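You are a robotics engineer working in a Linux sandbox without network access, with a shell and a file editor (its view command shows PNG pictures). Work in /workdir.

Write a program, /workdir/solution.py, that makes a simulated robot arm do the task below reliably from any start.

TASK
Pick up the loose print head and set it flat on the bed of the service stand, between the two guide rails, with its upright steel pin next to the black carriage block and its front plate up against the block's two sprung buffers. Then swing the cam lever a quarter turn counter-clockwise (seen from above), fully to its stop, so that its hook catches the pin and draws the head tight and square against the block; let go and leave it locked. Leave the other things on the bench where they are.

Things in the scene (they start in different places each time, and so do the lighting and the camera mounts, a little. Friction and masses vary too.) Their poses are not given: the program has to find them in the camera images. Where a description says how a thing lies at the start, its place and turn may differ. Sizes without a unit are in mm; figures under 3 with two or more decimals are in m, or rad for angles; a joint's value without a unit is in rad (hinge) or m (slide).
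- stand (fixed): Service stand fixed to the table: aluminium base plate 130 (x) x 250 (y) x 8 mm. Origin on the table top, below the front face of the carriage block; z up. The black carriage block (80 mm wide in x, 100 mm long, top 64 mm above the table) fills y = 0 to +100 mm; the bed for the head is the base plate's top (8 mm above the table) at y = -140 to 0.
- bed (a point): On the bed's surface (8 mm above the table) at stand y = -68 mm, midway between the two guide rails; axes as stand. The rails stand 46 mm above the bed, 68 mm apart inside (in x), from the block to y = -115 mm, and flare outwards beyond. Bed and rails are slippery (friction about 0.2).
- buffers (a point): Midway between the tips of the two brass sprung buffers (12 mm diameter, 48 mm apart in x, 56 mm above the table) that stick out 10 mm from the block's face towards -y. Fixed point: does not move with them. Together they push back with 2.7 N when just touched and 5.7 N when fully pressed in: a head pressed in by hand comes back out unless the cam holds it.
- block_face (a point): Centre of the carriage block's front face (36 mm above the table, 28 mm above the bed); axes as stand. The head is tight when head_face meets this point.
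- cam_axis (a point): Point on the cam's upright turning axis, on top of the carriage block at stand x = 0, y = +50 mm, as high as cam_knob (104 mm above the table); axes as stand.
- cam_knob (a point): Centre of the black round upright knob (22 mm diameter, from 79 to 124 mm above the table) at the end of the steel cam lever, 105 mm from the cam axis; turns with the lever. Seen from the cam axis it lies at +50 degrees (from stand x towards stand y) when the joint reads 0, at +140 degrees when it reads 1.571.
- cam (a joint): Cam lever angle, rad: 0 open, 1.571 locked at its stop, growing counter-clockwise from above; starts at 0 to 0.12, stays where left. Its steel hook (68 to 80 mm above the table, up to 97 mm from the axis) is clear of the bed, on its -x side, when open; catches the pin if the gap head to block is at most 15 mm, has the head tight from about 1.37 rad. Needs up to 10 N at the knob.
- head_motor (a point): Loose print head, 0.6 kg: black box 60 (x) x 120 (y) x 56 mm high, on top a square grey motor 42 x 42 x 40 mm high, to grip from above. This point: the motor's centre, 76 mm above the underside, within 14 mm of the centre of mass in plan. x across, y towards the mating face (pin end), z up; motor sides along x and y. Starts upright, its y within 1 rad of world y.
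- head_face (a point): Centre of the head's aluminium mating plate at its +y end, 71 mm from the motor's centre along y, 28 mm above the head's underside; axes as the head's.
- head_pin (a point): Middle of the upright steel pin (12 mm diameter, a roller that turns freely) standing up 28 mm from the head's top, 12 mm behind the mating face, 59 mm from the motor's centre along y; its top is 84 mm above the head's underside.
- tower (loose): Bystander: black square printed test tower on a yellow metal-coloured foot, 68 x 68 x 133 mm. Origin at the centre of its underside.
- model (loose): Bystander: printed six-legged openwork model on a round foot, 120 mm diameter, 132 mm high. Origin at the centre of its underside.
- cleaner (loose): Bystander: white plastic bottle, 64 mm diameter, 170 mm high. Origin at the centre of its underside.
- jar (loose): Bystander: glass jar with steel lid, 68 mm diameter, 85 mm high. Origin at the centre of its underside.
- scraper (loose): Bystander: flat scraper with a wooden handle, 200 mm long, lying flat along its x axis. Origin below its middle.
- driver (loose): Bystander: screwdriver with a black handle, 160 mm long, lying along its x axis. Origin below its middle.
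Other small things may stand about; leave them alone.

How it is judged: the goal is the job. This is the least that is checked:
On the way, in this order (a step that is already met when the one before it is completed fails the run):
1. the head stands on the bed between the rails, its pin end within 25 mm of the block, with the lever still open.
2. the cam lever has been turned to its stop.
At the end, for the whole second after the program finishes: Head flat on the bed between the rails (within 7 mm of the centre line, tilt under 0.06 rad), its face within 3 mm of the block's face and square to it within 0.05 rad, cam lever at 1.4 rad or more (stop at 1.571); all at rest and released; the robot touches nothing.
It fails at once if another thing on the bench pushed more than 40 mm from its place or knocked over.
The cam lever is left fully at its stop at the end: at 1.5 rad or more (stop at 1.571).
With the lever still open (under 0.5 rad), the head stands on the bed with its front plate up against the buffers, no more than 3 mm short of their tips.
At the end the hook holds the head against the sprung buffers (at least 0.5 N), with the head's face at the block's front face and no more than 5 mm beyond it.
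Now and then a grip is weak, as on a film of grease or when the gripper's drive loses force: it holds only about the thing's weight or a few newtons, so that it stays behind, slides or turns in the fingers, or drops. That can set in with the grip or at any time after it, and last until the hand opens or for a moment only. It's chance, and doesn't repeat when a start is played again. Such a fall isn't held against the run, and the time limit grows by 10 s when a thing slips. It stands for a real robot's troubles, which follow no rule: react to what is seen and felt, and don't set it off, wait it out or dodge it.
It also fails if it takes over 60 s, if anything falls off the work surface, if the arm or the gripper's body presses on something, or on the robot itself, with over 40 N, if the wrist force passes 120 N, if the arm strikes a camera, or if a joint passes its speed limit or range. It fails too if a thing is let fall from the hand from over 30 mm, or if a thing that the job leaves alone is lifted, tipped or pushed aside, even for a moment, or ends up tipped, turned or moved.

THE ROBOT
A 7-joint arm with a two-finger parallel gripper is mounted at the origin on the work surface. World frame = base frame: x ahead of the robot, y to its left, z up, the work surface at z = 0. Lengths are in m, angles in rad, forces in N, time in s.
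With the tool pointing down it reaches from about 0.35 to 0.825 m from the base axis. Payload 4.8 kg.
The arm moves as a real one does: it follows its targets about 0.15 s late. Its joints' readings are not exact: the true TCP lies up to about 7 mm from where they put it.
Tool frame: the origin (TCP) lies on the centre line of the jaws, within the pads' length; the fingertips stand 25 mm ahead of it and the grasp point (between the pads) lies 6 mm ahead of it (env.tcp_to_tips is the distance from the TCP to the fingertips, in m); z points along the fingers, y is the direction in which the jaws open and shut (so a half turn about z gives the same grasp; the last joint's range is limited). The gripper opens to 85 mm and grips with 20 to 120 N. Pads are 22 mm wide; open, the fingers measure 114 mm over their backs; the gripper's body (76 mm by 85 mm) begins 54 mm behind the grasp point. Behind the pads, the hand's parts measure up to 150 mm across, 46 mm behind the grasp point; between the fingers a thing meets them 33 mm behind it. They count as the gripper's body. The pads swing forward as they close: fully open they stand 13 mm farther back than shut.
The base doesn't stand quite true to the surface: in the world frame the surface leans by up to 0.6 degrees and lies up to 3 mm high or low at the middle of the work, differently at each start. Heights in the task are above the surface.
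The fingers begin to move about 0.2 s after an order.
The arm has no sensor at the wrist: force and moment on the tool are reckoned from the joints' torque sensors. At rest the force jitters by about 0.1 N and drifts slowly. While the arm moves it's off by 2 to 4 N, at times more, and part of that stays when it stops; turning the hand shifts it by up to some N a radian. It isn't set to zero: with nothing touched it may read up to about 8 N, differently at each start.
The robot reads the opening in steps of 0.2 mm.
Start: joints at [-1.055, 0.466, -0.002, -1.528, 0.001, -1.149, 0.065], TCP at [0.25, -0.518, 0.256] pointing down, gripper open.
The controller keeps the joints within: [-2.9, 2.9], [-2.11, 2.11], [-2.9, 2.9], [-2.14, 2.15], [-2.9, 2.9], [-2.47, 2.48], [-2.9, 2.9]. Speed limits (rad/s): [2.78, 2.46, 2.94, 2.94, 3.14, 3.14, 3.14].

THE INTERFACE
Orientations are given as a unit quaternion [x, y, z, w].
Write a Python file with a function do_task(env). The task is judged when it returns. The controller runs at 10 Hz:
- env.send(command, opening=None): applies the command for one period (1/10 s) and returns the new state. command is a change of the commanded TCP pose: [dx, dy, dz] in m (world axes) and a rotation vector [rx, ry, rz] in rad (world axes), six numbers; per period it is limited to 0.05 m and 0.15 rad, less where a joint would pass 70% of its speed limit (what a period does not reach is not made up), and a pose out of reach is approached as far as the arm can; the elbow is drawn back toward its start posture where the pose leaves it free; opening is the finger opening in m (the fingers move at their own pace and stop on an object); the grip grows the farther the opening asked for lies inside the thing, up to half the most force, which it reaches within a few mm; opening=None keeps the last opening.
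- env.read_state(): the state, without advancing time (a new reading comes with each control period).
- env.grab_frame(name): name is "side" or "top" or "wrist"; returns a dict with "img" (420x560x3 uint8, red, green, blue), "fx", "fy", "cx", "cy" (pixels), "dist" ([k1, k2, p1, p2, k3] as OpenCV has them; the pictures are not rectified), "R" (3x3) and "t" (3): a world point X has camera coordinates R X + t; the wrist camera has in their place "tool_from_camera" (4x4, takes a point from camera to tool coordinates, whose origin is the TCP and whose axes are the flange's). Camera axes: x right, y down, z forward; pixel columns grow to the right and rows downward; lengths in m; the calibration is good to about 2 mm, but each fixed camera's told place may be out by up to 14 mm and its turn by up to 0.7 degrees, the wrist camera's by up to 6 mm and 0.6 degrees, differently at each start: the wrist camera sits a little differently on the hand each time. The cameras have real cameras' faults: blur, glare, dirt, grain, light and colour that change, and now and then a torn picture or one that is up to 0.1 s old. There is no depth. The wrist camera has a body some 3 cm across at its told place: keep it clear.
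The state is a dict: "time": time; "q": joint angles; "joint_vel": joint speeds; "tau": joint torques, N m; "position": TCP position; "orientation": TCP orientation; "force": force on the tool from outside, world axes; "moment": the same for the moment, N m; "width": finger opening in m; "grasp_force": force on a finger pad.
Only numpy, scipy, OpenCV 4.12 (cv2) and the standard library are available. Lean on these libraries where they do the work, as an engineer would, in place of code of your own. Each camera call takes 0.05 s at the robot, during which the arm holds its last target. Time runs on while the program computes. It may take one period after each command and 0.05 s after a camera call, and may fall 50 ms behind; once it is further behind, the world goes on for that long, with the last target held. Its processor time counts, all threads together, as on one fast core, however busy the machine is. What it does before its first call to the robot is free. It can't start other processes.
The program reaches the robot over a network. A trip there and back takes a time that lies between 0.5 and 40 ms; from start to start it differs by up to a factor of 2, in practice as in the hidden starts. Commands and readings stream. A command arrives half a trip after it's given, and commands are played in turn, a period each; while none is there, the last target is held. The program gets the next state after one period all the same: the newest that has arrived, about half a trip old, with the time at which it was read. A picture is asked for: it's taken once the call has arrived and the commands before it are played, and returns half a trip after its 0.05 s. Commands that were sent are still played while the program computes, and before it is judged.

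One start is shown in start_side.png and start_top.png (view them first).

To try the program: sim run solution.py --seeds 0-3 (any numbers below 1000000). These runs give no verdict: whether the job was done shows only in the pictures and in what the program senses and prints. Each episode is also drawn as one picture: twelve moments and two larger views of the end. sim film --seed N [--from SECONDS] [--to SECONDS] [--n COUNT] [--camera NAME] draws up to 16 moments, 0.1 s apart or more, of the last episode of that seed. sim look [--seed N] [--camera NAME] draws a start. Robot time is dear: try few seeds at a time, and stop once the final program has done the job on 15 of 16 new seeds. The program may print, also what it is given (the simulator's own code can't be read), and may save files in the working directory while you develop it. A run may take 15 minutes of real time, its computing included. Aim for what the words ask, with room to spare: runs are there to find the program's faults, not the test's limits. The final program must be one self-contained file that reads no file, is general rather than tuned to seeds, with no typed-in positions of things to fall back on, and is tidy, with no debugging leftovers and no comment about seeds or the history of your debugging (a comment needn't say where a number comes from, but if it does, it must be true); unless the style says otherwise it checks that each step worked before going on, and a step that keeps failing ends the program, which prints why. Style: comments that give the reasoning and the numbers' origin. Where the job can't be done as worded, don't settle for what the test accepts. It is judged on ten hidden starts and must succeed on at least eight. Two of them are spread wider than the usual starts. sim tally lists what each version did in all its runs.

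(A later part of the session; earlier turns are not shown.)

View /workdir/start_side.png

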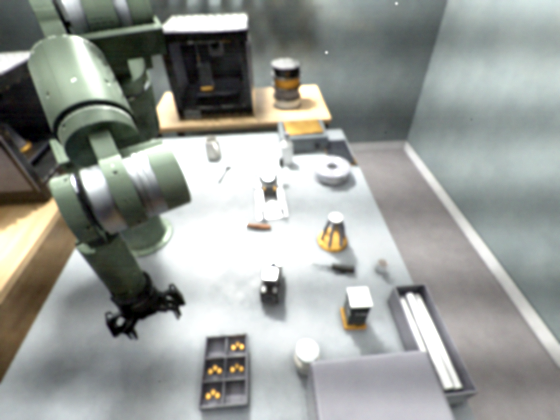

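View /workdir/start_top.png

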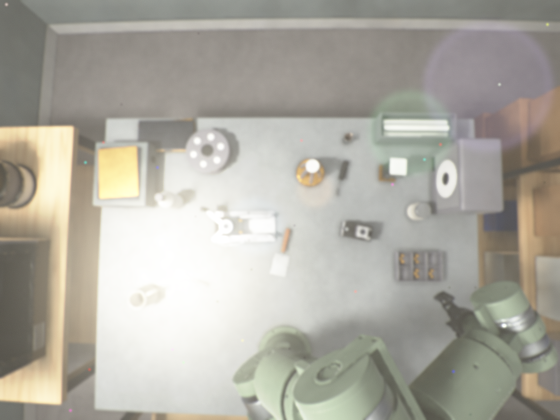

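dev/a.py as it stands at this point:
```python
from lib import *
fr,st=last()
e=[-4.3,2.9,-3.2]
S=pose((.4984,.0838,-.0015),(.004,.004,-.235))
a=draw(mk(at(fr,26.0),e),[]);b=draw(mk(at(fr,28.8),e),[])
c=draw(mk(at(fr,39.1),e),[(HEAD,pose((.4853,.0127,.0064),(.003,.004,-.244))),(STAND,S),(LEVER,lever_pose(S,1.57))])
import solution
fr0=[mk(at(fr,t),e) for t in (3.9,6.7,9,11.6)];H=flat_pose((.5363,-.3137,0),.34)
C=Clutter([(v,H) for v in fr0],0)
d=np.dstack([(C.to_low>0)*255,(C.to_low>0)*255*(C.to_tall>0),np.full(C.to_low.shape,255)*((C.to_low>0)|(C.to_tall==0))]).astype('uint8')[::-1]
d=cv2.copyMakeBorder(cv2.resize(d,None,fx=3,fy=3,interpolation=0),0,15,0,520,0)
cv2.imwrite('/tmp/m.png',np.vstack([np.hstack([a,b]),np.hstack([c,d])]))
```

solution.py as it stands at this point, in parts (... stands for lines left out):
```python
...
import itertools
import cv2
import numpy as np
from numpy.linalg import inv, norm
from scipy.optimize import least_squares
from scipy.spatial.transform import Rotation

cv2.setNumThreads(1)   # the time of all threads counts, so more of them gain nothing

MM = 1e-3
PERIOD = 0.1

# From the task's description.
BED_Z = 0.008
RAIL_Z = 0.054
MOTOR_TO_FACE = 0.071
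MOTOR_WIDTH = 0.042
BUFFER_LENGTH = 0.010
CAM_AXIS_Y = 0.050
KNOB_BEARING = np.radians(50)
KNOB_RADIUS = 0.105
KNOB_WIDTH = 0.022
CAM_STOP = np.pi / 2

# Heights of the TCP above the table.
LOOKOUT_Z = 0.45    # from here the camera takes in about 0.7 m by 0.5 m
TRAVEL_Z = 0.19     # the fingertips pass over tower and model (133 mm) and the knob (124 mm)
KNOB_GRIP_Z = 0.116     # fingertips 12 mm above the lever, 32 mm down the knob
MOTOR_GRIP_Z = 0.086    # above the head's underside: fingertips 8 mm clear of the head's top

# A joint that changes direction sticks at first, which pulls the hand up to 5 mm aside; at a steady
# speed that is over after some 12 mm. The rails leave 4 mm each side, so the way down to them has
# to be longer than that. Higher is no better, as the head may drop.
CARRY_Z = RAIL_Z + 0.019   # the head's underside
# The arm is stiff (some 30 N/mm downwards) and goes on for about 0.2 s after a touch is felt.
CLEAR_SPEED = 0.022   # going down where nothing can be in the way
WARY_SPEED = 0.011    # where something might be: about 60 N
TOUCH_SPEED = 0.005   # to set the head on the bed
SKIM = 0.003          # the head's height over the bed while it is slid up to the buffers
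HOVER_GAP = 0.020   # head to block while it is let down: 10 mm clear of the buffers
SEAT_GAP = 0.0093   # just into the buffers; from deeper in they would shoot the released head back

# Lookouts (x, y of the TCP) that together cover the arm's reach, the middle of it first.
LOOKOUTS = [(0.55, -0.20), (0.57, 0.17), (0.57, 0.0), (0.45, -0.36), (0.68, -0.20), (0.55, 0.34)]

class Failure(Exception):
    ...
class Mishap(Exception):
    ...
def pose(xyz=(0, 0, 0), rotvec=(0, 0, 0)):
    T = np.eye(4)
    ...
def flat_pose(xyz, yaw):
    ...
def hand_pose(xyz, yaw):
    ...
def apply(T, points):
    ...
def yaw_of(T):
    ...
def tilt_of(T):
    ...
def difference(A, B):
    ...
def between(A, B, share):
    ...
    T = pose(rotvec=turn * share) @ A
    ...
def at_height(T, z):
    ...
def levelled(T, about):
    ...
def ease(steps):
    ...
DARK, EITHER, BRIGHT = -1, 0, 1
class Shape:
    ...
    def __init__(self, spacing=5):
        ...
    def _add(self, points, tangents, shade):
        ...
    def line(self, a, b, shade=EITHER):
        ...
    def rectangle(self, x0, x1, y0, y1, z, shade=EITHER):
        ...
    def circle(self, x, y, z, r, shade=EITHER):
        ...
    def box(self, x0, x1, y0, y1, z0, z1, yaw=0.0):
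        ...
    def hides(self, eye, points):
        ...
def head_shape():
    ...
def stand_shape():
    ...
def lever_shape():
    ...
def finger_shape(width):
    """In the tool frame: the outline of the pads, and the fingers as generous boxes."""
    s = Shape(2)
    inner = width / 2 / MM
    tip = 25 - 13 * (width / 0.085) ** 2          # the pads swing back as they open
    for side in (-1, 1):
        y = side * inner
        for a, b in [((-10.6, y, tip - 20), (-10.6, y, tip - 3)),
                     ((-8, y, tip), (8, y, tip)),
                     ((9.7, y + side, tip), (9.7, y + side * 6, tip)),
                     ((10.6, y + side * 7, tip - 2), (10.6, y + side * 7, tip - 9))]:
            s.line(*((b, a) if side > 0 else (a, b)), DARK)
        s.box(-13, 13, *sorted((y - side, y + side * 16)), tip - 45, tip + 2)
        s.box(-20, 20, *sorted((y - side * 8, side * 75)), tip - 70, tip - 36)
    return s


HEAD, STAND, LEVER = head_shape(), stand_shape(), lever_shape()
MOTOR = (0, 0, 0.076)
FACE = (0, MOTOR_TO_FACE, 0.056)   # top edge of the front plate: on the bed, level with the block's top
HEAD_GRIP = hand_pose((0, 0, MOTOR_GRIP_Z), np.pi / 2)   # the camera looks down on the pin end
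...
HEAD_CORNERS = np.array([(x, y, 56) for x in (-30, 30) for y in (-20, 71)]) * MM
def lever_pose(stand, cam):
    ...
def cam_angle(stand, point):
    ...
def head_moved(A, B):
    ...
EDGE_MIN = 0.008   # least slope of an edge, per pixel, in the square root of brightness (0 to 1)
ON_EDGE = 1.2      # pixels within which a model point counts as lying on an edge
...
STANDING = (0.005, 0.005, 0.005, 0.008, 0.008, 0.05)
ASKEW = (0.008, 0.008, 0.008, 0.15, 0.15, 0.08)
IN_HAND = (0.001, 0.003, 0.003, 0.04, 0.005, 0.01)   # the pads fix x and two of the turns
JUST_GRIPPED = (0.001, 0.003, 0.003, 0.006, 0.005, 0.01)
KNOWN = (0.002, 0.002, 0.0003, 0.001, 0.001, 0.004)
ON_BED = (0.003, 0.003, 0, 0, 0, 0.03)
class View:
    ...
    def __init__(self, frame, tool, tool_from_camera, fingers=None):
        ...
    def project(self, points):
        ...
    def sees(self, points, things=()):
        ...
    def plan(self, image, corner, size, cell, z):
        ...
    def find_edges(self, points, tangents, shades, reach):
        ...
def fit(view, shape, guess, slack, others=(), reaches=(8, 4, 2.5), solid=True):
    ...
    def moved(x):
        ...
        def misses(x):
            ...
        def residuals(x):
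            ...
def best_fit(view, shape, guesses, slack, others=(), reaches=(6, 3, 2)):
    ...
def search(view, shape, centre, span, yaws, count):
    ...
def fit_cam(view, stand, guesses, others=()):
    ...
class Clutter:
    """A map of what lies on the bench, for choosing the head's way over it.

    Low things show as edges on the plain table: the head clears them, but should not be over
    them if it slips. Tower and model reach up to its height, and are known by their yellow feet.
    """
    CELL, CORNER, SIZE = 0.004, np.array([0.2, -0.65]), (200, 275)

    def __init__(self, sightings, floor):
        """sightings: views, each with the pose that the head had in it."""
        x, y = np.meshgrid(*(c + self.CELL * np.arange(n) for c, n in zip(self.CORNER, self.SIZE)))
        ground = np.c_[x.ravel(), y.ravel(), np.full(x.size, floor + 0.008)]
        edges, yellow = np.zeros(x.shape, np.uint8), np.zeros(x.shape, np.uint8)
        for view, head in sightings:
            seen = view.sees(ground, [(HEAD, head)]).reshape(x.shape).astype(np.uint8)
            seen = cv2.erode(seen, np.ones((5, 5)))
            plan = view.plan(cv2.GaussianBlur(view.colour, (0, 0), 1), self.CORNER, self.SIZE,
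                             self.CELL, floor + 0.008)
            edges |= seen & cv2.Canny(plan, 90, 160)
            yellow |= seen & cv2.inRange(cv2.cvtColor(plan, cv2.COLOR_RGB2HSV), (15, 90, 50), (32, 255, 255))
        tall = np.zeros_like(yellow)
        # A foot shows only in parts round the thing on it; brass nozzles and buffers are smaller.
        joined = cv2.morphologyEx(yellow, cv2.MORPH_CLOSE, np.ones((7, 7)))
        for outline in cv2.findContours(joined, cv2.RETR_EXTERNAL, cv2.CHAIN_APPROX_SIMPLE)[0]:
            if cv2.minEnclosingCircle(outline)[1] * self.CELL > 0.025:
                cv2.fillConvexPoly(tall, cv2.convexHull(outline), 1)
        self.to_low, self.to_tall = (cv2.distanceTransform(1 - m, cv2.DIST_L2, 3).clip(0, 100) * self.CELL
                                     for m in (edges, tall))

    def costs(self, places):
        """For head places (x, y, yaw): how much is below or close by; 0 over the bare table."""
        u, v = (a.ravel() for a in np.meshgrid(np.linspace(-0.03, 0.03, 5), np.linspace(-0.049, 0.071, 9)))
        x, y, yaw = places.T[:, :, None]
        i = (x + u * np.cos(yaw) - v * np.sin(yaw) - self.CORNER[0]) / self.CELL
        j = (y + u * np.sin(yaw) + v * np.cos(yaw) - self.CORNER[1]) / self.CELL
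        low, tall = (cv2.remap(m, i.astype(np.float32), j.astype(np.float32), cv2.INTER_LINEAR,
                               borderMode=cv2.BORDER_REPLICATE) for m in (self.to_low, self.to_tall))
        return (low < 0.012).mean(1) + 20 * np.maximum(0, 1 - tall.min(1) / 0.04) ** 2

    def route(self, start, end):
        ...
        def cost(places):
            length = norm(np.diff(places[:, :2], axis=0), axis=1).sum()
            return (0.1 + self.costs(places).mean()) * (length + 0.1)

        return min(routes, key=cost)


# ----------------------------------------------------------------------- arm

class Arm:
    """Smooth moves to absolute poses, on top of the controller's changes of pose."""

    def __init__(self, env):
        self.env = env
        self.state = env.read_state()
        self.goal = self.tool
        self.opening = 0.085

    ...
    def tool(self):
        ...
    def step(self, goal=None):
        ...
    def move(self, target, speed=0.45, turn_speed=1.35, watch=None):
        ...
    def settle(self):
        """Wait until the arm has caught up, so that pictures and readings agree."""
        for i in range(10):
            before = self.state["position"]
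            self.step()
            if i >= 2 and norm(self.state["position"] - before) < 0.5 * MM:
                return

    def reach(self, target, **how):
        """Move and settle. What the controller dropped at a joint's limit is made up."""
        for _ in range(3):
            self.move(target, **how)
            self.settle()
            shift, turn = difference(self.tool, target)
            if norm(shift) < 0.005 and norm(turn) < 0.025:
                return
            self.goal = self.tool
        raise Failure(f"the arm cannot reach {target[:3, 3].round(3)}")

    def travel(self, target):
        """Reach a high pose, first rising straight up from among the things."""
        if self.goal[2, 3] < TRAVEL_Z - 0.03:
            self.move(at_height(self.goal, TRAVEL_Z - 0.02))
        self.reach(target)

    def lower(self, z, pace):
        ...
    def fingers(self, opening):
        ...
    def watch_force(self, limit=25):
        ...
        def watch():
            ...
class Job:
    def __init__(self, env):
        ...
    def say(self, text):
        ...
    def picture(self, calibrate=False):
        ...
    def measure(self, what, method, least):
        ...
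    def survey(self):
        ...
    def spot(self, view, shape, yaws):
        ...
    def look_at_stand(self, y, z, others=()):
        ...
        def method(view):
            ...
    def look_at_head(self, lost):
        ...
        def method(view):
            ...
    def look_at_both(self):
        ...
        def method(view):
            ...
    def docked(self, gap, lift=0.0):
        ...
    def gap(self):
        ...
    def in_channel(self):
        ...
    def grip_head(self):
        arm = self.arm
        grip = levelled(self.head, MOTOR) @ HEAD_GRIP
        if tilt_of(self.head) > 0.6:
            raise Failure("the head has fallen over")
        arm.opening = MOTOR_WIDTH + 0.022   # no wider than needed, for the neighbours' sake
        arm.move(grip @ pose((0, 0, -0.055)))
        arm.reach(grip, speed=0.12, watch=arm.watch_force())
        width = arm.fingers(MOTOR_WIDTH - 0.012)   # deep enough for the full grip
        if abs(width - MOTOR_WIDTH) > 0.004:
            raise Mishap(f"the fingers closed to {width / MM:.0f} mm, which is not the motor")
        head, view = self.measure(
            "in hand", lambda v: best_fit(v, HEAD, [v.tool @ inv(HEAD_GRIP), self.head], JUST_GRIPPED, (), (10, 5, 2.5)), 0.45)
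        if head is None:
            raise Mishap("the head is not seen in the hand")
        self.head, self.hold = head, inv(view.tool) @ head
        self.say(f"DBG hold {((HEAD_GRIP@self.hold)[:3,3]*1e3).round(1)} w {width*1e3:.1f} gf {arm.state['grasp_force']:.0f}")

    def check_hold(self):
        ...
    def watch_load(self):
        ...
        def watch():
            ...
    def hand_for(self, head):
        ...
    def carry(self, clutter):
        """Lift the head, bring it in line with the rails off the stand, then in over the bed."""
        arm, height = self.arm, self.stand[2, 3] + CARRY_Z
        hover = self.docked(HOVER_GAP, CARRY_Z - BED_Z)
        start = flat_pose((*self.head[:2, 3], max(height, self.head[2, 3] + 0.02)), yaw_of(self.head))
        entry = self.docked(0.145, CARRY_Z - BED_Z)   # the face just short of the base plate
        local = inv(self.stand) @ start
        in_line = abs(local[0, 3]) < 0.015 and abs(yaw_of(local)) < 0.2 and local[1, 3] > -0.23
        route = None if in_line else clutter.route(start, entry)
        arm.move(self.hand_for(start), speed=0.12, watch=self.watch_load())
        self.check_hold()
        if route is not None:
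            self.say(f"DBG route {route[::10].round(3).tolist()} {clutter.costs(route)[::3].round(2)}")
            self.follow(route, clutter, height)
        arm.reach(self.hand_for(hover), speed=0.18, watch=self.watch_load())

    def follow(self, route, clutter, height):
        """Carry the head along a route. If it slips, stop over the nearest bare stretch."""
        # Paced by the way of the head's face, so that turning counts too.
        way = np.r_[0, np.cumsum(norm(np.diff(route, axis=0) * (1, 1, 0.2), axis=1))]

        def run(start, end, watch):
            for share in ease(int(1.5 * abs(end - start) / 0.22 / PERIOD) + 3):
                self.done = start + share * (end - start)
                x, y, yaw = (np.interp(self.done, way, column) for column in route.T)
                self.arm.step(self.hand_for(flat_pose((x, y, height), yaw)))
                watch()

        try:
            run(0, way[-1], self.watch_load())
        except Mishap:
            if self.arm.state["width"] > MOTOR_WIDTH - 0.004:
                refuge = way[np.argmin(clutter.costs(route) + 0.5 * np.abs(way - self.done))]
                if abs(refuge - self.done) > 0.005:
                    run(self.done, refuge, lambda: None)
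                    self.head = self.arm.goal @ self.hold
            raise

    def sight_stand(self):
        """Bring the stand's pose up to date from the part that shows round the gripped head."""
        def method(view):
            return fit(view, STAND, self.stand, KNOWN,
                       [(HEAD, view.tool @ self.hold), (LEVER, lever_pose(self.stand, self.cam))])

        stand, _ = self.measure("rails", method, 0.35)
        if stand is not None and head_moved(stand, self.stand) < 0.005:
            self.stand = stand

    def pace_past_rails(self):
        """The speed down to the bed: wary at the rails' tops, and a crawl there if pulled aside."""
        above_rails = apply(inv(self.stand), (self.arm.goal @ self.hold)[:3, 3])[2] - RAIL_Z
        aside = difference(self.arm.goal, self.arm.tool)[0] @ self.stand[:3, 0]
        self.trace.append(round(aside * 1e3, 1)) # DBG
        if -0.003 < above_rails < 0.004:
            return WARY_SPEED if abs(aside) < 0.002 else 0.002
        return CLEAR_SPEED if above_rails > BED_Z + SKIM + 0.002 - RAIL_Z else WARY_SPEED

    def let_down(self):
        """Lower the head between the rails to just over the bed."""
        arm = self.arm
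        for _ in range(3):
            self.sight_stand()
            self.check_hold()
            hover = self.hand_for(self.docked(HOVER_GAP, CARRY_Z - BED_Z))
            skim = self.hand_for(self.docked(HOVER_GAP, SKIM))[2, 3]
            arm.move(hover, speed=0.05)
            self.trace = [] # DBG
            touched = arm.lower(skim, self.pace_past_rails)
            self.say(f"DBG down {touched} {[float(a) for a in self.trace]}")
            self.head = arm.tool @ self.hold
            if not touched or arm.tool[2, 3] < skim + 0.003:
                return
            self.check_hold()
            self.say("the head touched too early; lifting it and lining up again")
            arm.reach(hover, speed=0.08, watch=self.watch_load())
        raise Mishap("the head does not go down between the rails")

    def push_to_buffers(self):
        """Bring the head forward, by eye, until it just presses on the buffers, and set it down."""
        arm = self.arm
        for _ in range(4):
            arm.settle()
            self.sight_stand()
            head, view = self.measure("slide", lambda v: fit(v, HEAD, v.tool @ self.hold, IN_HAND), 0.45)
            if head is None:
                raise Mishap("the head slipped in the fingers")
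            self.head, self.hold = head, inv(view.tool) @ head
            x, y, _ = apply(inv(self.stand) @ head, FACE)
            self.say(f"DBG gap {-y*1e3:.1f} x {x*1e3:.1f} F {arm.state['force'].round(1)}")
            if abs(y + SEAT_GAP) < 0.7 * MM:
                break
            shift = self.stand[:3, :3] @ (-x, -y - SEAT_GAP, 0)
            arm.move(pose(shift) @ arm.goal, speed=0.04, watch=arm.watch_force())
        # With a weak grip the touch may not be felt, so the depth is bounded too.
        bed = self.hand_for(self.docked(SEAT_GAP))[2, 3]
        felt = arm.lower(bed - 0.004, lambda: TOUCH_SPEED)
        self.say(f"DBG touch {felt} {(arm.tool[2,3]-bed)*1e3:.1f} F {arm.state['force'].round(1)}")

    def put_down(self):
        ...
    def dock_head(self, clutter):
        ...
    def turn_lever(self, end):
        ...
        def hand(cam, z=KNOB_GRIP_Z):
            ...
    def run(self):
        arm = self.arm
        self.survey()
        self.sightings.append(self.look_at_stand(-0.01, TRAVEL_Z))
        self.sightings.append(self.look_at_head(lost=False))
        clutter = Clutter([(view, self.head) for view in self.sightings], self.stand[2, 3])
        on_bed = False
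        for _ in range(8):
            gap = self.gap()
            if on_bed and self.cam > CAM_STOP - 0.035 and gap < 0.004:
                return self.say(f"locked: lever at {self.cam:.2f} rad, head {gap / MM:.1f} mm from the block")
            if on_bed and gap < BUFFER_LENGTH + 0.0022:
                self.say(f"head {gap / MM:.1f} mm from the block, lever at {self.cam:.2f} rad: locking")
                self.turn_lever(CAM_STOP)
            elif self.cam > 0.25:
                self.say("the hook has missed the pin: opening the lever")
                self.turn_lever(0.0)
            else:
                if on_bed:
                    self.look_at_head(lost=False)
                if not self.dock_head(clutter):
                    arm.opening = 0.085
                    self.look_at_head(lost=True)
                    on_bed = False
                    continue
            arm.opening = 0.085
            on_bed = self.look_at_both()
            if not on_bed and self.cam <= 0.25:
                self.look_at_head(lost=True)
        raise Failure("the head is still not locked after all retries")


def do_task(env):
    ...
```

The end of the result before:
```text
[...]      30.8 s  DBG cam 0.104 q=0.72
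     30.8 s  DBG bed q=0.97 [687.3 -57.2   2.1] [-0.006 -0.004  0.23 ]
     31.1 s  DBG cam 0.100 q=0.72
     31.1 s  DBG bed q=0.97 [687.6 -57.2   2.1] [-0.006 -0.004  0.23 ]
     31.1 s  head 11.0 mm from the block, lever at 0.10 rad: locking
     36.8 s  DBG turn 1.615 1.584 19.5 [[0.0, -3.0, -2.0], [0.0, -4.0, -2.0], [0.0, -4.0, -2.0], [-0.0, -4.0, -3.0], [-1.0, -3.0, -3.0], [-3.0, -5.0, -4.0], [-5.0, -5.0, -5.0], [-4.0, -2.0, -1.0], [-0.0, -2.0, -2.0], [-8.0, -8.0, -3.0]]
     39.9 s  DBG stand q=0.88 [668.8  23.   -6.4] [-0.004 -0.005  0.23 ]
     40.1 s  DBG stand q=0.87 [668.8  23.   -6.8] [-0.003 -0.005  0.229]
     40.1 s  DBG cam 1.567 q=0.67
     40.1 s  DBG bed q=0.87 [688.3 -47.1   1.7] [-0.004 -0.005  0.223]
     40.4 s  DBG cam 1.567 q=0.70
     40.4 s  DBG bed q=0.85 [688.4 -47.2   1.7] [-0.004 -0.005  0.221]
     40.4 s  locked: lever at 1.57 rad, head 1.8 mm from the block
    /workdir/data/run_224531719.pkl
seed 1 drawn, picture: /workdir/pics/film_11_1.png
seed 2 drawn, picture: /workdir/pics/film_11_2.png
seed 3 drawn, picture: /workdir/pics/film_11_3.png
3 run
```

```bash
cd /workdir; python3 - <<'E'
s=open('solution.py').read()
def rep(a,b):
    global s
    assert s.count(a)==1,(s.count(a),a)
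    s=s.replace(a,b)
def block(a,b,new):
    global s
    i=s.index(a);j=s.index(b,i);s=s[:i]+new+s[j:]
rep("SKIM = 0.003   ","SKIM = 0.0045  ")
rep("shift = self.stand[:3, :3] @ (-x, -y - SEAT_GAP, 0)","""# Sideways the hook squares the head; small corrections would only make the arm hunt.
            shift = self.stand[:3, :3] @ (np.clip(x, -MM, MM) - x, -y - SEAT_GAP, 0)""")
block("    def reach(self","    def travel",'''    def reach(self, target, tolerance=0.0025, **how):
        """Move and settle. What the controller dropped at a joint's limit is made up."""
        for _ in range(4):
            self.move(target, **how)
            self.settle()
            for _ in range(10):   # a sticking joint creeps in within about a second
                shift, turn = difference(self.tool, target)
                if norm(shift) < tolerance and norm(turn) < 0.015:
                    return
                if norm(shift) > 0.015 or norm(turn) > 0.06:
                    break
                self.step()
            self.goal = self.tool
            print("DBG resync", shift, turn, self.state["q"])
        raise Failure(f"the arm cannot reach {target[:3, 3].round(3)}")

''')
rep("def __init__(self, sightings, floor):\n        \"\"\"sightings: views, each with the pose that the head had in it.\"\"\"\n","def __init__(self, views, head, stand):\n        floor = stand[2, 3]\n")
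rep("for view, head in sightings:","for view in views:")
rep("        self.to_low, self.to_tall =","""        # So do the stand's hook and lever.
        cam = apply(stand, [(-0.09, -0.035, 0), (-0.05, -0.035, 0), (0.09, 0.05, 0), (0.09, 0.16, 0), (-0.09, 0.16, 0)])
        cv2.fillConvexPoly(tall, np.round((cam[:, :2] - self.CORNER) / self.CELL).astype(np.int32), 1)
        self.to_low, self.to_tall =""")
rep("Clutter([(view, self.head) for view in self.sightings], self.stand[2, 3])","Clutter(self.sightings, self.head, self.stand)")
block("    def costs(self","# ----------------------------------------------------------------------- arm",'''    def under(self, places):
        """For head places (x, y, yaw): the share of the head over low things, and the room to tall ones."""
        u, v = (a.ravel() for a in np.meshgrid(np.linspace(-0.03, 0.03, 5), np.linspace(-0.049, 0.071, 9)))
        x, y, yaw = places.T[:, :, None]
        i = (x + u * np.cos(yaw) - v * np.sin(yaw) - self.CORNER[0]) / self.CELL
        j = (y + u * np.sin(yaw) + v * np.cos(yaw) - self.CORNER[1]) / self.CELL
        low, tall = (cv2.remap(m, i.astype(np.float32), j.astype(np.float32), cv2.INTER_LINEAR,
                               borderMode=cv2.BORDER_REPLICATE) for m in (self.to_low, self.to_tall))
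        return (low < 0.012).mean(1), tall.min(1)

    def route(self, start, ends):
        """The best of a family of arcs from one head pose to any of several, as places (x, y, yaw).

        Earlier ends are preferred. Keeping 40 mm from tall things counts most, then bare table
        below, then shortness.
        """
        a = np.r_[start[:2, 3], yaw_of(start)]
        u = np.linspace(0, 1, 25)[:, None]
        offsets = np.arange(-0.12, 0.121, 0.06)
        options = []
        for (rank, end), dx, dy, early in itertools.product(enumerate(ends), offsets, offsets, (0, -0.5, 0.5)):
            b = np.r_[end[:2, 3], yaw_of(end)]
            middle = (a + b) / 2 + (dx, dy, early * (b - a)[2])
            places = (1 - u) ** 2 * a + 2 * u * (1 - u) * middle + u * u * b
            low, room = self.under(places)
            risk = low.mean() + 20 * (np.maximum(0, 1 - room / 0.04) ** 2).mean()
            length = norm(np.diff(places[:, :2], axis=0), axis=1).sum()
            options.append(((0.1 + risk) * (length + 0.1) + 0.015 * rank, places))
        return min(options, key=lambda option: option[0])[1]


''')
block("        entry = self.docked(0.145","    def follow",'''        local = inv(self.stand) @ start
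        route = None
        if not (abs(local[0, 3]) < 0.015 and abs(yaw_of(local)) < 0.2 and local[1, 3] > -0.23):
            # Best lined up before its face reaches the base plate: then it cannot drop across a rail.
            route = clutter.route(start, [self.docked(gap) for gap in (0.145, 0.11, 0.075)])
            if clutter.under(route)[1].min() < 0.012:   # no way round: go over
                height = start[2, 3] = self.stand[2, 3] + OVER_ALL_Z
            self.say(f"DBG route {route[::8].round(3).tolist()} {np.round(clutter.under(route),2)[:,::3].tolist()} h {height:.3f}")
        arm.move(self.hand_for(start), speed=0.12, watch=self.watch_load())
        self.check_hold()
        if route is not None:
            self.follow(route, clutter, height)
        if height > hover[2, 3] + 0.01:
            arm.move(self.hand_for(at_height(hover, height)), speed=0.18, watch=self.watch_load())
        arm.reach(self.hand_for(hover), 0.0018, speed=0.18, watch=self.watch_load())

''')
rep("# The arm is stiff (some","OVER_ALL_Z = 0.15          # over tower and model, only if there is no way round them\n# The arm is stiff (some")
rep("clutter.costs(route) + 0.5","clutter.under(route)[0] + 0.5")
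block("    def sight_stand","    def pace_past",'''    def sight_stand(self, doubt=0.0):
        """Bring the stand's pose up to date from the part that shows round the gripped head."""
        shifts = {(0, 0), (doubt, 0), (-doubt, 0), (0, doubt), (0, -doubt)}

        def method(view):
            return best_fit(view, STAND, [self.stand @ pose((x, y, 0)) for x, y in shifts], KNOWN,
                            [(HEAD, view.tool @ self.hold), (LEVER, lever_pose(self.stand, self.cam))])

        # If too little shows, the pose measured before the pick is still good to about 2 mm.
        stand, _ = self.measure("rails", method, 0.45)
        if stand is not None:
            self.stand = stand

''')
rep("""            self.sight_stand()
            self.check_hold()""","""            self.sight_stand(doubt=0.004)
            self.check_hold()""")
open('solution.py','w').write(s)
E
for s in $(seq 12 46); do sim look --seed $s --camera top; done | awk '{print $2}' > /tmp/l; python3 - <<'E'
import cv2,numpy as np
ims=[cv2.putText(cv2.resize(cv2.imread(l.strip())[130:300,170:450],None,fx=1.3,fy=1.3),str(i+12),(5,20),0,.7,(0,0,255),2) for i,l in enumerate(open('/tmp/l'))]
cv2.imwrite('/tmp/m.png',np.vstack([np.hstack(ims[i:i+5]) for i in range(0,35,5)]))
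E
```

View /tmp/m.png

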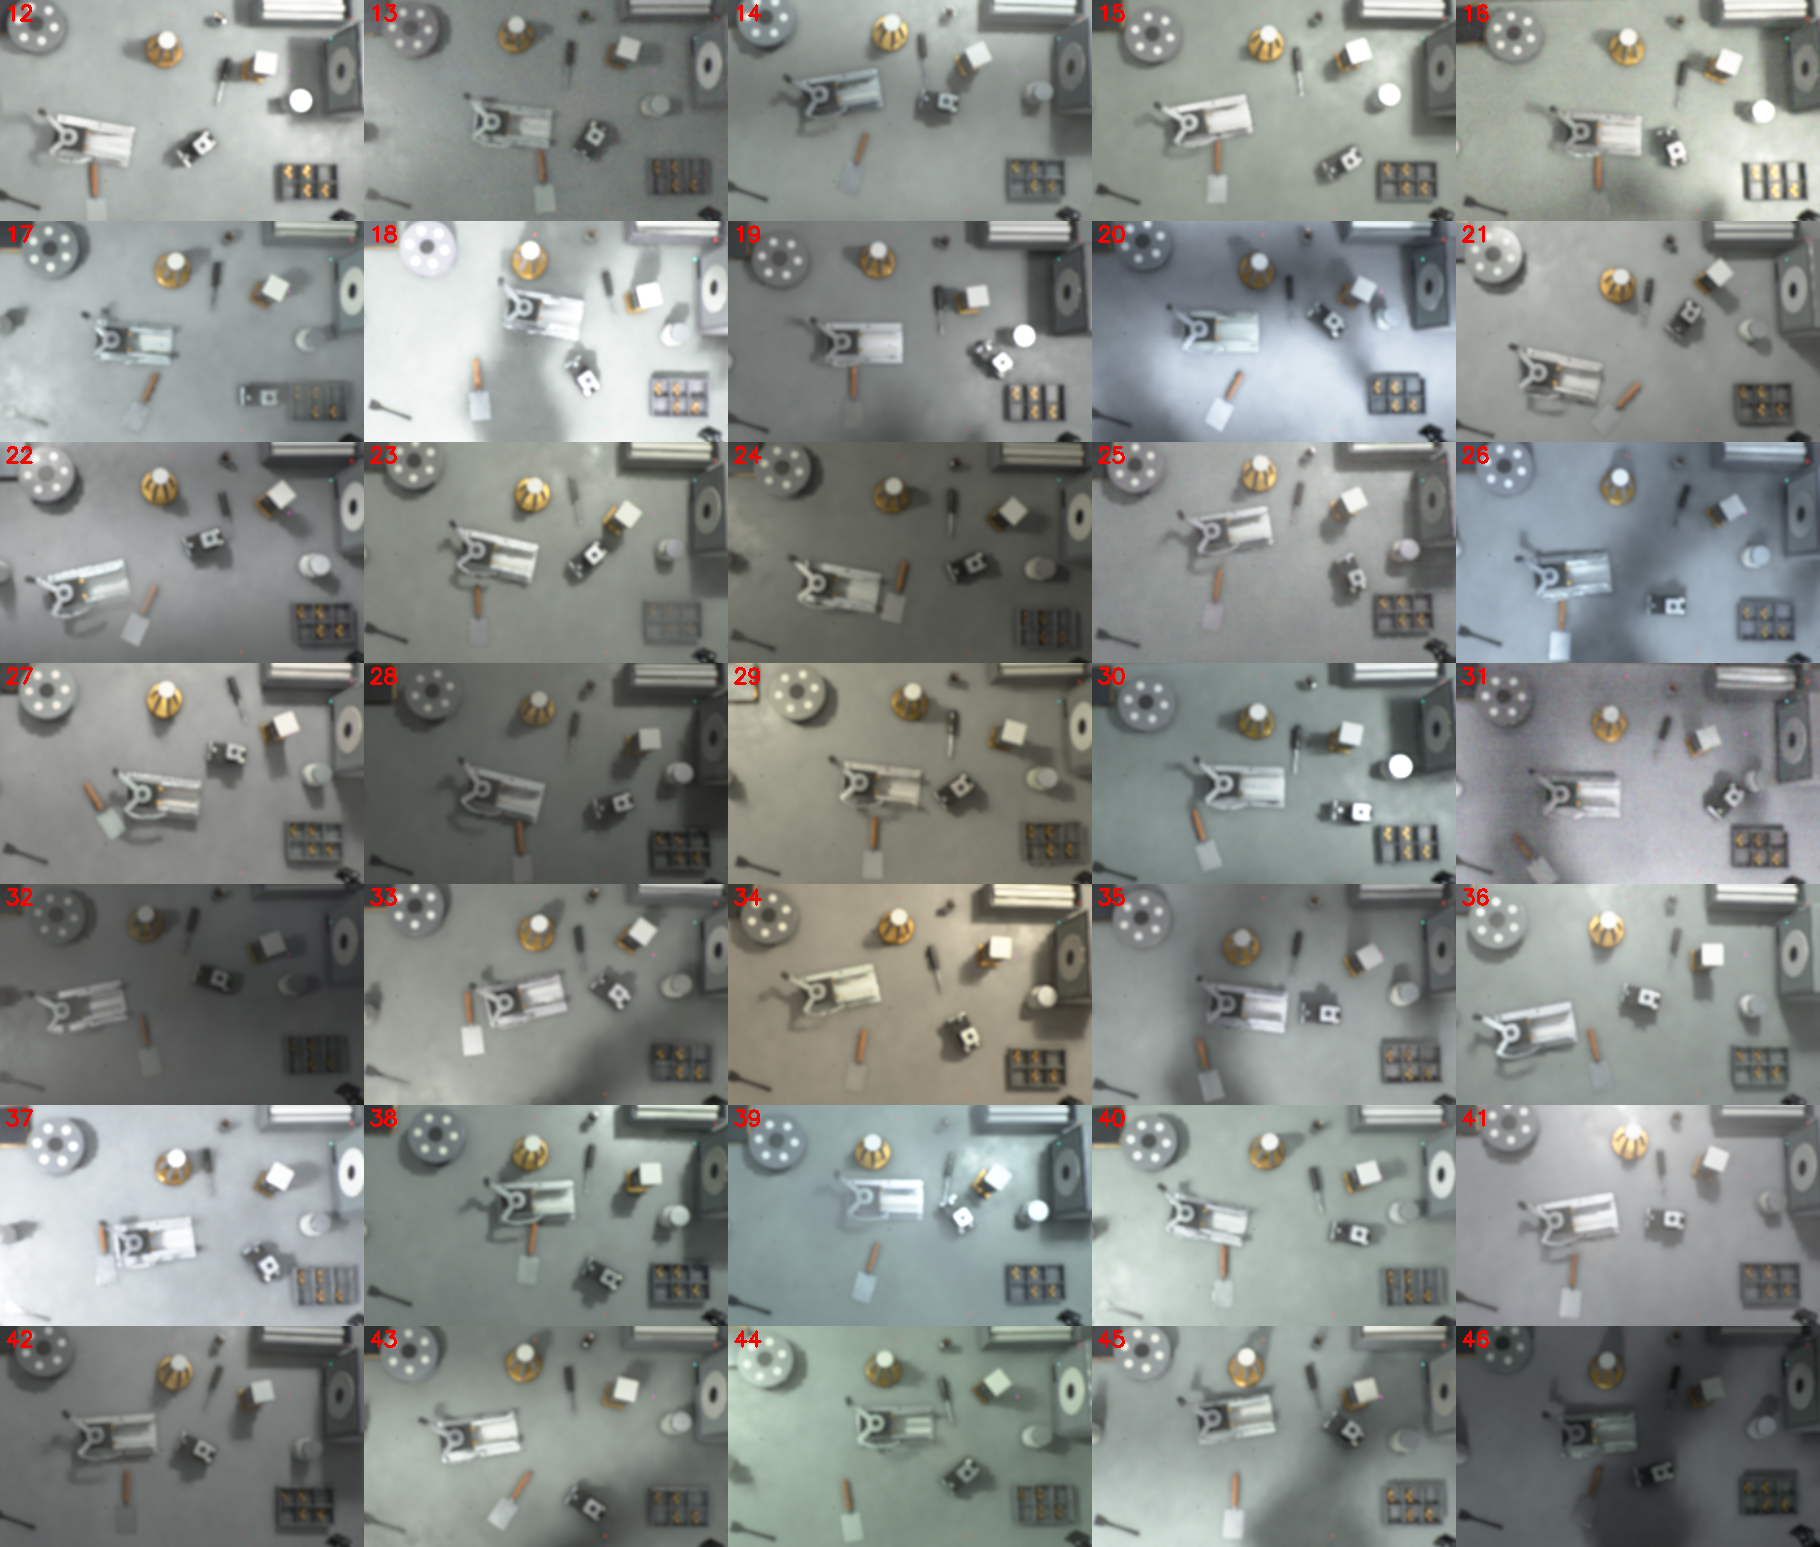

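```bash
cd /workdir; python3 - <<'E'
s=open('solution.py').read()
def rep(a,b):
    global s
    assert s.count(a)==1,(s.count(a),a)
    s=s.replace(a,b)
def block(a,b,new):
    global s
    i=s.index(a);j=s.index(b,i);s=s[:i]+new+s[j:]
block("# A joint that changes","# The arm is stiff (some",'''# Heights of the carried head's underside: no more than needed, as it may drop.
CARRY_Z = 0.096     # over the jar (85 mm) and all that is lower
OVER_ALL_Z = 0.150  # over tower and model, only if there is no way round them
# A joint that changes direction sticks at first, which pulls the hand up to 5 mm aside; at a steady
# speed that is over after some 12 mm. The rails leave 4 mm each side, so the way down to them has
# to be longer than that.
HOVER_Z = RAIL_Z + 0.019

''')
s=s.replace("self.docked(HOVER_GAP, CARRY_Z - BED_Z)","self.docked(HOVER_GAP, HOVER_Z - BED_Z)")
rep("if height > hover[2, 3] + 0.01:","if height > self.stand[2, 3] + CARRY_Z:")
rep("""            self.move(at_height(self.goal, TRAVEL_Z - 0.02))
""","""            self.move(at_height(self.goal, TRAVEL_Z - 0.02))
        self.opening = OPEN   # the fingers hide least
""")
rep("Reach a high pose, first","Reach a high pose, empty-handed, first")
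rep("        self.opening = 0.085\n","        self.opening = OPEN\n")
rep("                    arm.opening = 0.085\n","");rep("            arm.opening = 0.085\n","")
rep("        arm = self.arm\n        self.survey()","        self.survey()")
rep("(width / 0.085)","(width / OPEN)");rep("BED_Z = 0.008\n","OPEN = 0.085\nBED_Z = 0.008\n")
open('solution.py','w').write(s)
E
cat > dev/go.sh <<'E'
#!/bin/bash
# usage: go.sh prog seeds...
p=$1; shift
for s in "$@"; do sim run $p --seeds $s > /workdir/data/log_$s.txt 2>&1 & done; wait
for s in "$@"; do cat /workdir/data/log_$s.txt | awk '/DBG chk/{split($5,a,"=");if(a[2]>0.6 && $7<1.8)next} /DBG (rails|slide)/{split($5,a,"=");if(a[2]>0.6)next} /DBG (stand|head|bed)/{split($5,a,"=");if(a[2]>0.78)next} {print}' | cut -c1-260; done
E
chmod +x dev/go.sh; dev/go.sh dev/logrun.py 31 13 18 46
```

```text
seed 31: ran (48.03 s, 2.57 s of it while the program computed)
  peaks (forces smoothed over 0.04 s; joint_speed as a share of its limit): {'wrist_N': 39.27, 'joint_speed': 0.47}
  printed:
      3.8 s  DBG spot q=0.94 0.11 [535.4 -34.4  -0.2] -0.009
      3.8 s  DBG spot q=0.88 0.08 [535.4  56.   -0.2] -0.011
      6.5 s  DBG spot q=0.46 1.00 [500.7  -2.   -2.7] -0.017
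      6.5 s  DBG spot q=0.93 1.00 [527.1  60.4  -3.5] -0.014
      9.0 s  DBG spot q=0.46 0.52 [518.3 109.6   3.6] -0.014
     11.4 s  DBG spot q=0.83 1.00 [ 532.1 -426.4   -1.7] 0.830
     11.4 s  DBG mount [[2.2, 5.2, -1.6], [2.3, 5.4, -1.7], [2.3, 5.3, -1.7], [2.5, 5.4, -1.8], [2.3, 5.4, -1.8]]
     19.2 s  DBG in hand q=0.80 [ 530.5 -423.5   -2.2] [-0.006 -0.021  0.834]
     19.4 s  DBG in hand q=0.78 [ 530.6 -423.5   -2.3] [-0.006 -0.021  0.834]
     19.4 s  DBG hold [ 1.3  0.2 -1.3] w 41.4 gf 60
     19.4 s  DBG route [[0.531, -0.424, 0.834], [0.475, -0.387, 0.363], [0.472, -0.298, 0.08], [0.523, -0.155, -0.015]] [[0.0, 0.0, 0.0, 0.07, 0.22, 0.24, 0.22, 0.22, 0.33], [0.12, 0.11, 0.1, 0.11, 0.13, 0.16, 0.15, 0.16, 0.11]] h 0.094
     30.4 s  DBG down False [-0.3, 0.3, 0.2, -0.0, 1.1, 2.0, 3.0, 3.9, 2.9, 0.9, 0.5, 0.8, 0.8, 0.5, 0.3, 0.2, 0.2, 0.5, 0.4, 0.3, 0.1, 0.2, 0.2, 0.2, 0.3, 0.3, 0.3, 0.3, 0.2, 0.2, 0.2, 0.3, 0.2]
     31.1 s  DBG gap 18.8 x -0.8 F [-7.3 -5.5 -4.9]
     32.2 s  DBG gap 9.9 x -0.6 F [-7.3 -5.7 -5.6]
     33.4 s  DBG touch True -0.5 F [-11.4  -6.5  13. ]
     36.0 s  DBG cam 0.069 q=0.80
     36.4 s  DBG cam 0.080 q=0.76
     36.4 s  head 11.4 mm from the block, lever at 0.07 rad: locking
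     42.8 s  DBG turn 1.650 1.609 17.1 [[-2.0, -3.0, 0.0], [-2.0, -4.0, -0.0], [-2.0, -3.0, 0.0], [-2.0, -2.0, -2.0], [-4.0, -5.0, -3.0], [-2.0, -6.0, -5.0], [-5.0, -2.0, 1.0], [-5.0, -1.0, 1.0], [-5.0, -1.0, 1.0], [-5.0, -6.0, 2.0]]
     46.3 s  DBG cam 1.573 q=0.78
     46.6 s  DBG cam 1.571 q=0.87
     46.6 s  locked: lever at 1.57 rad, head 0.2 mm from the block
    /workdir/data/run_224808623.pkl
seed 31 drawn, picture: /workdir/pics/film_14_31.png
1 run
seed 13: ran (49.13 s, 1.91 s of it while the program computed)
  peaks (forces smoothed over 0.04 s; joint_speed as a share of its limit): {'wrist_N': 35.27, 'joint_speed': 0.55}
  printed:
      3.9 s  DBG spot q=0.98 1.00 [ 498.5 -255.3   -1.5] 0.996
      3.9 s  DBG spot q=0.90 0.19 [538.2  10.1  -7.8] -0.109
      6.8 s  DBG spot q=0.90 1.00 [537.3   9.3  -7.1] -0.117
      6.8 s  DBG mount [[-0.9, 4.1, -3.9], [-0.9, 4.1, -3.9], [-1.1, 4.1, -4.0]]
     14.4 s  DBG in hand q=0.83 [ 496.3 -257.3   -2.2] [ 0.006 -0.004  0.992]
     14.5 s  DBG in hand q=0.82 [ 496.3 -257.6   -2.1] [ 0.003 -0.002  0.99 ]
     14.5 s  DBG hold [ 0.3  0.2 -0.9] w 41.4 gf 60
     14.5 s  DBG route [[0.496, -0.257, 0.991], [0.501, -0.267, 0.376], [0.506, -0.25, 0.008], [0.511, -0.207, -0.115]] [[0.02, 0.04, 0.02, 0.02, 0.04, 0.02, 0.02, 0.04, 0.18], [0.17, 0.16, 0.16, 0.17, 0.16, 0.15, 0.14, 0.12, 0.11]] h 0.091
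     15.5 s  DBG chk q=0.16 moved 1.5 gf 0 w 31.8 F [4.5 9.1 1. ]
     15.5 s  DBG chk q=0.16 moved 2.4 gf 0 w 30.1 F [4.  9.6 1.4]
     15.5 s  the head slipped in the fingers; setting it down to try again
     22.3 s  DBG in hand q=0.82 [ 511.8 -266.2   -2.1] [ 0.003 -0.002  1.123]
     22.4 s  DBG in hand q=0.82 [ 511.8 -266.3   -2.1] [ 0.003 -0.002  1.123]
     22.4 s  DBG hold [ 0.3  0.1 -0.9] w 41.4 gf 61
     22.4 s  DBG route [[0.512, -0.266, 1.123], [0.512, -0.246, 0.435], [0.511, -0.227, 0.022], [0.511, -0.207, -0.115]] [[0.07, 0.04, 0.04, 0.07, 0.07, 0.07, 0.07, 0.16, 0.18], [0.18, 0.16, 0.15, 0.15, 0.14, 0.13, 0.12, 0.11, 0.11]] h 0.091
     32.3 s  DBG down False [-0.0, 0.6, 0.8, -0.3, -0.8, 0.5, 1.3, 2.2, 2.9, 2.8, 1.6, 0.7, 0.8, 0.7, 0.4, 0.2, 0.1, 0.2, 0.4, 0.4, 0.2, 0.1, 0.1, 0.1, 0.2, 0.2, 0.2, 0.2, 0.2, 0.2, 0.2, 0.2, 0.2, 0.2]
     32.9 s  DBG rails q=0.59 [536.1   8.3  -4. ] [-0.001 -0.002 -0.116]
     33.1 s  DBG gap 19.6 x -0.2 F [ 6.   5.2 -1.5]
     34.2 s  DBG gap 9.7 x -0.9 F [ 4.7  1.6 -3.3]
     35.0 s  DBG touch True 1.8 F [ 2.7  5.3 16. ]
     37.5 s  DBG cam 0.001 q=0.76
     37.8 s  DBG cam 0.006 q=0.81
     37.8 s  head 11.0 mm from the block, lever at 0.00 rad: locking
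     43.9 s  DBG turn 1.630 1.602 17.0 [[1.0, -5.0, -1.0], [2.0, -5.0, -2.0], [-0.0, -6.0, 0.0], [0.0, -6.0, -0.0], [2.0, -8.0, -0.0], [1.0, -10.0, -1.0], [2.0, -9.0, -2.0], [1.0, -7.0, -1.0], [-1.0, -7.0, -1.0], [-1.0, -7.0, -1.0]]
     47.3 s  DBG cam 1.573 q=0.83
     47.6 s  DBG cam 1.572 q=0.81
     47.6 s  locked: lever at 1.57 rad, head 1.7 mm from the block
    /workdir/data/run_224827182.pkl
seed 13 drawn, picture: /workdir/pics/film_15_13.png
1 run
seed 18: ran (41.79 s, 1.59 s of it while the program computed)
  peaks (forces smoothed over 0.04 s; joint_speed as a share of its limit): {'wrist_N': 39.82, 'joint_speed': 0.4}
  printed:
      3.8 s  DBG spot q=0.96 1.00 [ 418.4 -228.4   -1.8] -0.939
      3.8 s  DBG spot q=0.99 0.54 [631.4 -80.3  -1.2] -0.156
      6.4 s  DBG spot q=0.77 1.00 [628.2 -82.1  -3.2] -0.154
      6.4 s  DBG mount [[-4.1, 1.9, -5.5], [-4.1, 1.9, -5.2], [-4.3, 1.9, -5.4]]
     13.7 s  DBG in hand q=0.77 [ 418.1 -230.3   -2.1] [ 0.004 -0.003 -0.938]
     13.8 s  DBG in hand q=0.76 [ 418.  -230.2   -2. ] [ 0.003 -0.002 -0.939]
     13.8 s  DBG hold [ 0.1 -0.  -1.3] w 41.4 gf 62
     13.8 s  DBG route [[0.418, -0.23, -0.939], [0.504, -0.304, -0.851], [0.563, -0.325, -0.59], [0.596, -0.293, -0.154]] [[0.0, 0.09, 0.04, 0.0, 0.0, 0.0, 0.0, 0.02, 0.13], [0.1, 0.11, 0.12, 0.13, 0.14, 0.14, 0.13, 0.12, 0.11]] h 0.096
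     24.2 s  DBG down False [-0.5, 0.3, 0.6, -0.2, 0.9, 1.7, 2.6, 3.4, 2.9, 1.2, 0.5, 0.8, 0.7, 0.5, 0.3, 0.2, 0.2, 0.4, 0.4, 0.2, 0.2, 0.2, 0.2, 0.3, 0.3, 0.3, 0.2, 0.2, 0.2, 0.2, 0.2, 0.3, 0.3]
     24.9 s  DBG gap 19.4 x -0.5 F [ 2.2 -7.1 -5.6]
     26.1 s  DBG gap 9.5 x -0.3 F [ 2.1 -9.5 -6.4]
     27.4 s  DBG touch True 0.7 F [-1.9 -4.2 26.1]
     29.8 s  DBG stand q=0.77 [628.5 -80.6  -0.6] [-0.005 -0.011 -0.155]
     29.9 s  DBG stand q=0.77 [628.6 -80.7  -0.7] [-0.006 -0.011 -0.155]
     30.0 s  DBG cam 0.038 q=0.93
     30.3 s  DBG cam 0.043 q=0.91
     30.3 s  head 10.5 mm from the block, lever at 0.04 rad: locking
     36.5 s  DBG turn 1.636 1.599 20.7 [[-0.0, -5.0, -2.0], [-1.0, -4.0, 0.0], [0.0, -5.0, 0.0], [-1.0, -6.0, -0.0], [-2.0, -6.0, -2.0], [-3.0, -9.0, -5.0], [-3.0, -6.0, -0.0], [-1.0, -7.0, 1.0], [-4.0, -6.0, 1.0], [-5.0, -11.0, 2.0]]
     40.0 s  DBG cam 1.570 q=0.74
     40.3 s  DBG cam 1.569 q=0.74
     40.3 s  locked: lever at 1.57 rad, head 0.4 mm from the block
    /workdir/data/run_224803764.pkl
seed 18 drawn, picture: /workdir/pics/film_13_18.png
1 run
seed 46: ran (38.91 s, 1.78 s of it while the program computed)
  peaks (forces smoothed over 0.04 s; joint_speed as a share of its limit): {'wrist_N': 57.63, 'joint_speed': 0.37}
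  printed:
      3.8 s  DBG spot q=0.83 1.00 [ 444.6 -172.6    0.5] 0.226
      3.8 s  DBG spot q=1.00 0.10 [570.9  32.9  -1.8] 0.073
      6.5 s  DBG spot q=0.93 1.00 [571.4  31.9  -7.6] 0.071
      6.5 s  DBG mount [[2.7, 0.7, -1.4], [2.7, 0.7, -1.5], [2.8, 0.8, -1.5]]
     13.4 s  DBG in hand q=0.78 [ 444.7 -175.3   -1.9] [-0.001 -0.006  0.231]
     13.5 s  DBG in hand q=0.81 [ 444.6 -174.8   -2. ] [-0.001 -0.006  0.231]
     13.5 s  DBG hold [ 0.6 -0.9 -1. ] w 41.4 gf 61
     13.5 s  DBG route [[0.445, -0.175, 0.231], [0.439, -0.178, 0.177], [0.486, -0.181, 0.123], [0.587, -0.185, 0.069]] [[0.02, 0.02, 0.02, 0.0, 0.09, 0.31, 0.67, 0.78, 0.33], [0.1, 0.1, 0.1, 0.1, 0.09, 0.09, 0.1, 0.1, 0.08]] h 0.092
     21.8 s  DBG down False [0.7, 0.1, 0.1, 0.7, 1.3, 1.5, 1.1, 0.4, 0.1, -0.2, -0.0, 0.3, 0.4, 0.3, 0.2, 0.3, 0.2, 0.1, 0.0, 0.0, 0.1, 0.2, 0.2, 0.1, 0.2, 0.1, 0.1, 0.2, 0.1, 0.1, 0.1]
     22.1 s  DBG rails q=0.54 [572.   30.7  -3.4] [-0.003  0.     0.068]
     22.3 s  DBG rails q=0.53 [571.9  30.8  -3.4] [-0.003  0.     0.068]
     22.5 s  DBG gap 20.4 x 0.3 F [ 3.7 -3.3 -2.8]
     23.6 s  DBG rails q=0.53 [571.9  30.8  -3. ] [-0.003  0.     0.067]
     23.7 s  DBG rails q=0.52 [571.8  30.8  -3.1] [-0.003  0.     0.068]
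     23.8 s  DBG slide q=0.60 [578.  -50.8  10. ] [-0.039 -0.009  0.063]
     23.9 s  DBG gap 8.9 x 0.5 F [ 2.9 -7.3 -5.1]
     25.0 s  DBG touch True 1.1 F [-3.9  2.8 58.9]
     27.5 s  DBG cam 0.107 q=0.72
     27.8 s  DBG cam 0.113 q=0.69
     27.8 s  head 10.9 mm from the block, lever at 0.11 rad: locking
     33.8 s  DBG turn 1.626 1.591 16.1 [[-1.0, -3.0, -1.0], [-1.0, -2.0, -2.0], [-2.0, -3.0, -2.0], [-2.0, -3.0, -1.0], [-2.0, -3.0, -2.0], [-3.0, -5.0, -3.0], [-2.0, -6.0, -4.0], [0.0, -4.0, -1.0], [-1.0, -3.0, -1.0], [-1.0, -3.0, -0.0]]
     37.1 s  DBG cam 1.570 q=0.63
     37.4 s  DBG cam 1.569 q=0.65
     37.4 s  locked: lever at 1.57 rad, head 0.3 mm from the block
    /workdir/data/run_224801191.pkl
seed 46 drawn, picture: /workdir/pics/film_12_46.png
1 run
```

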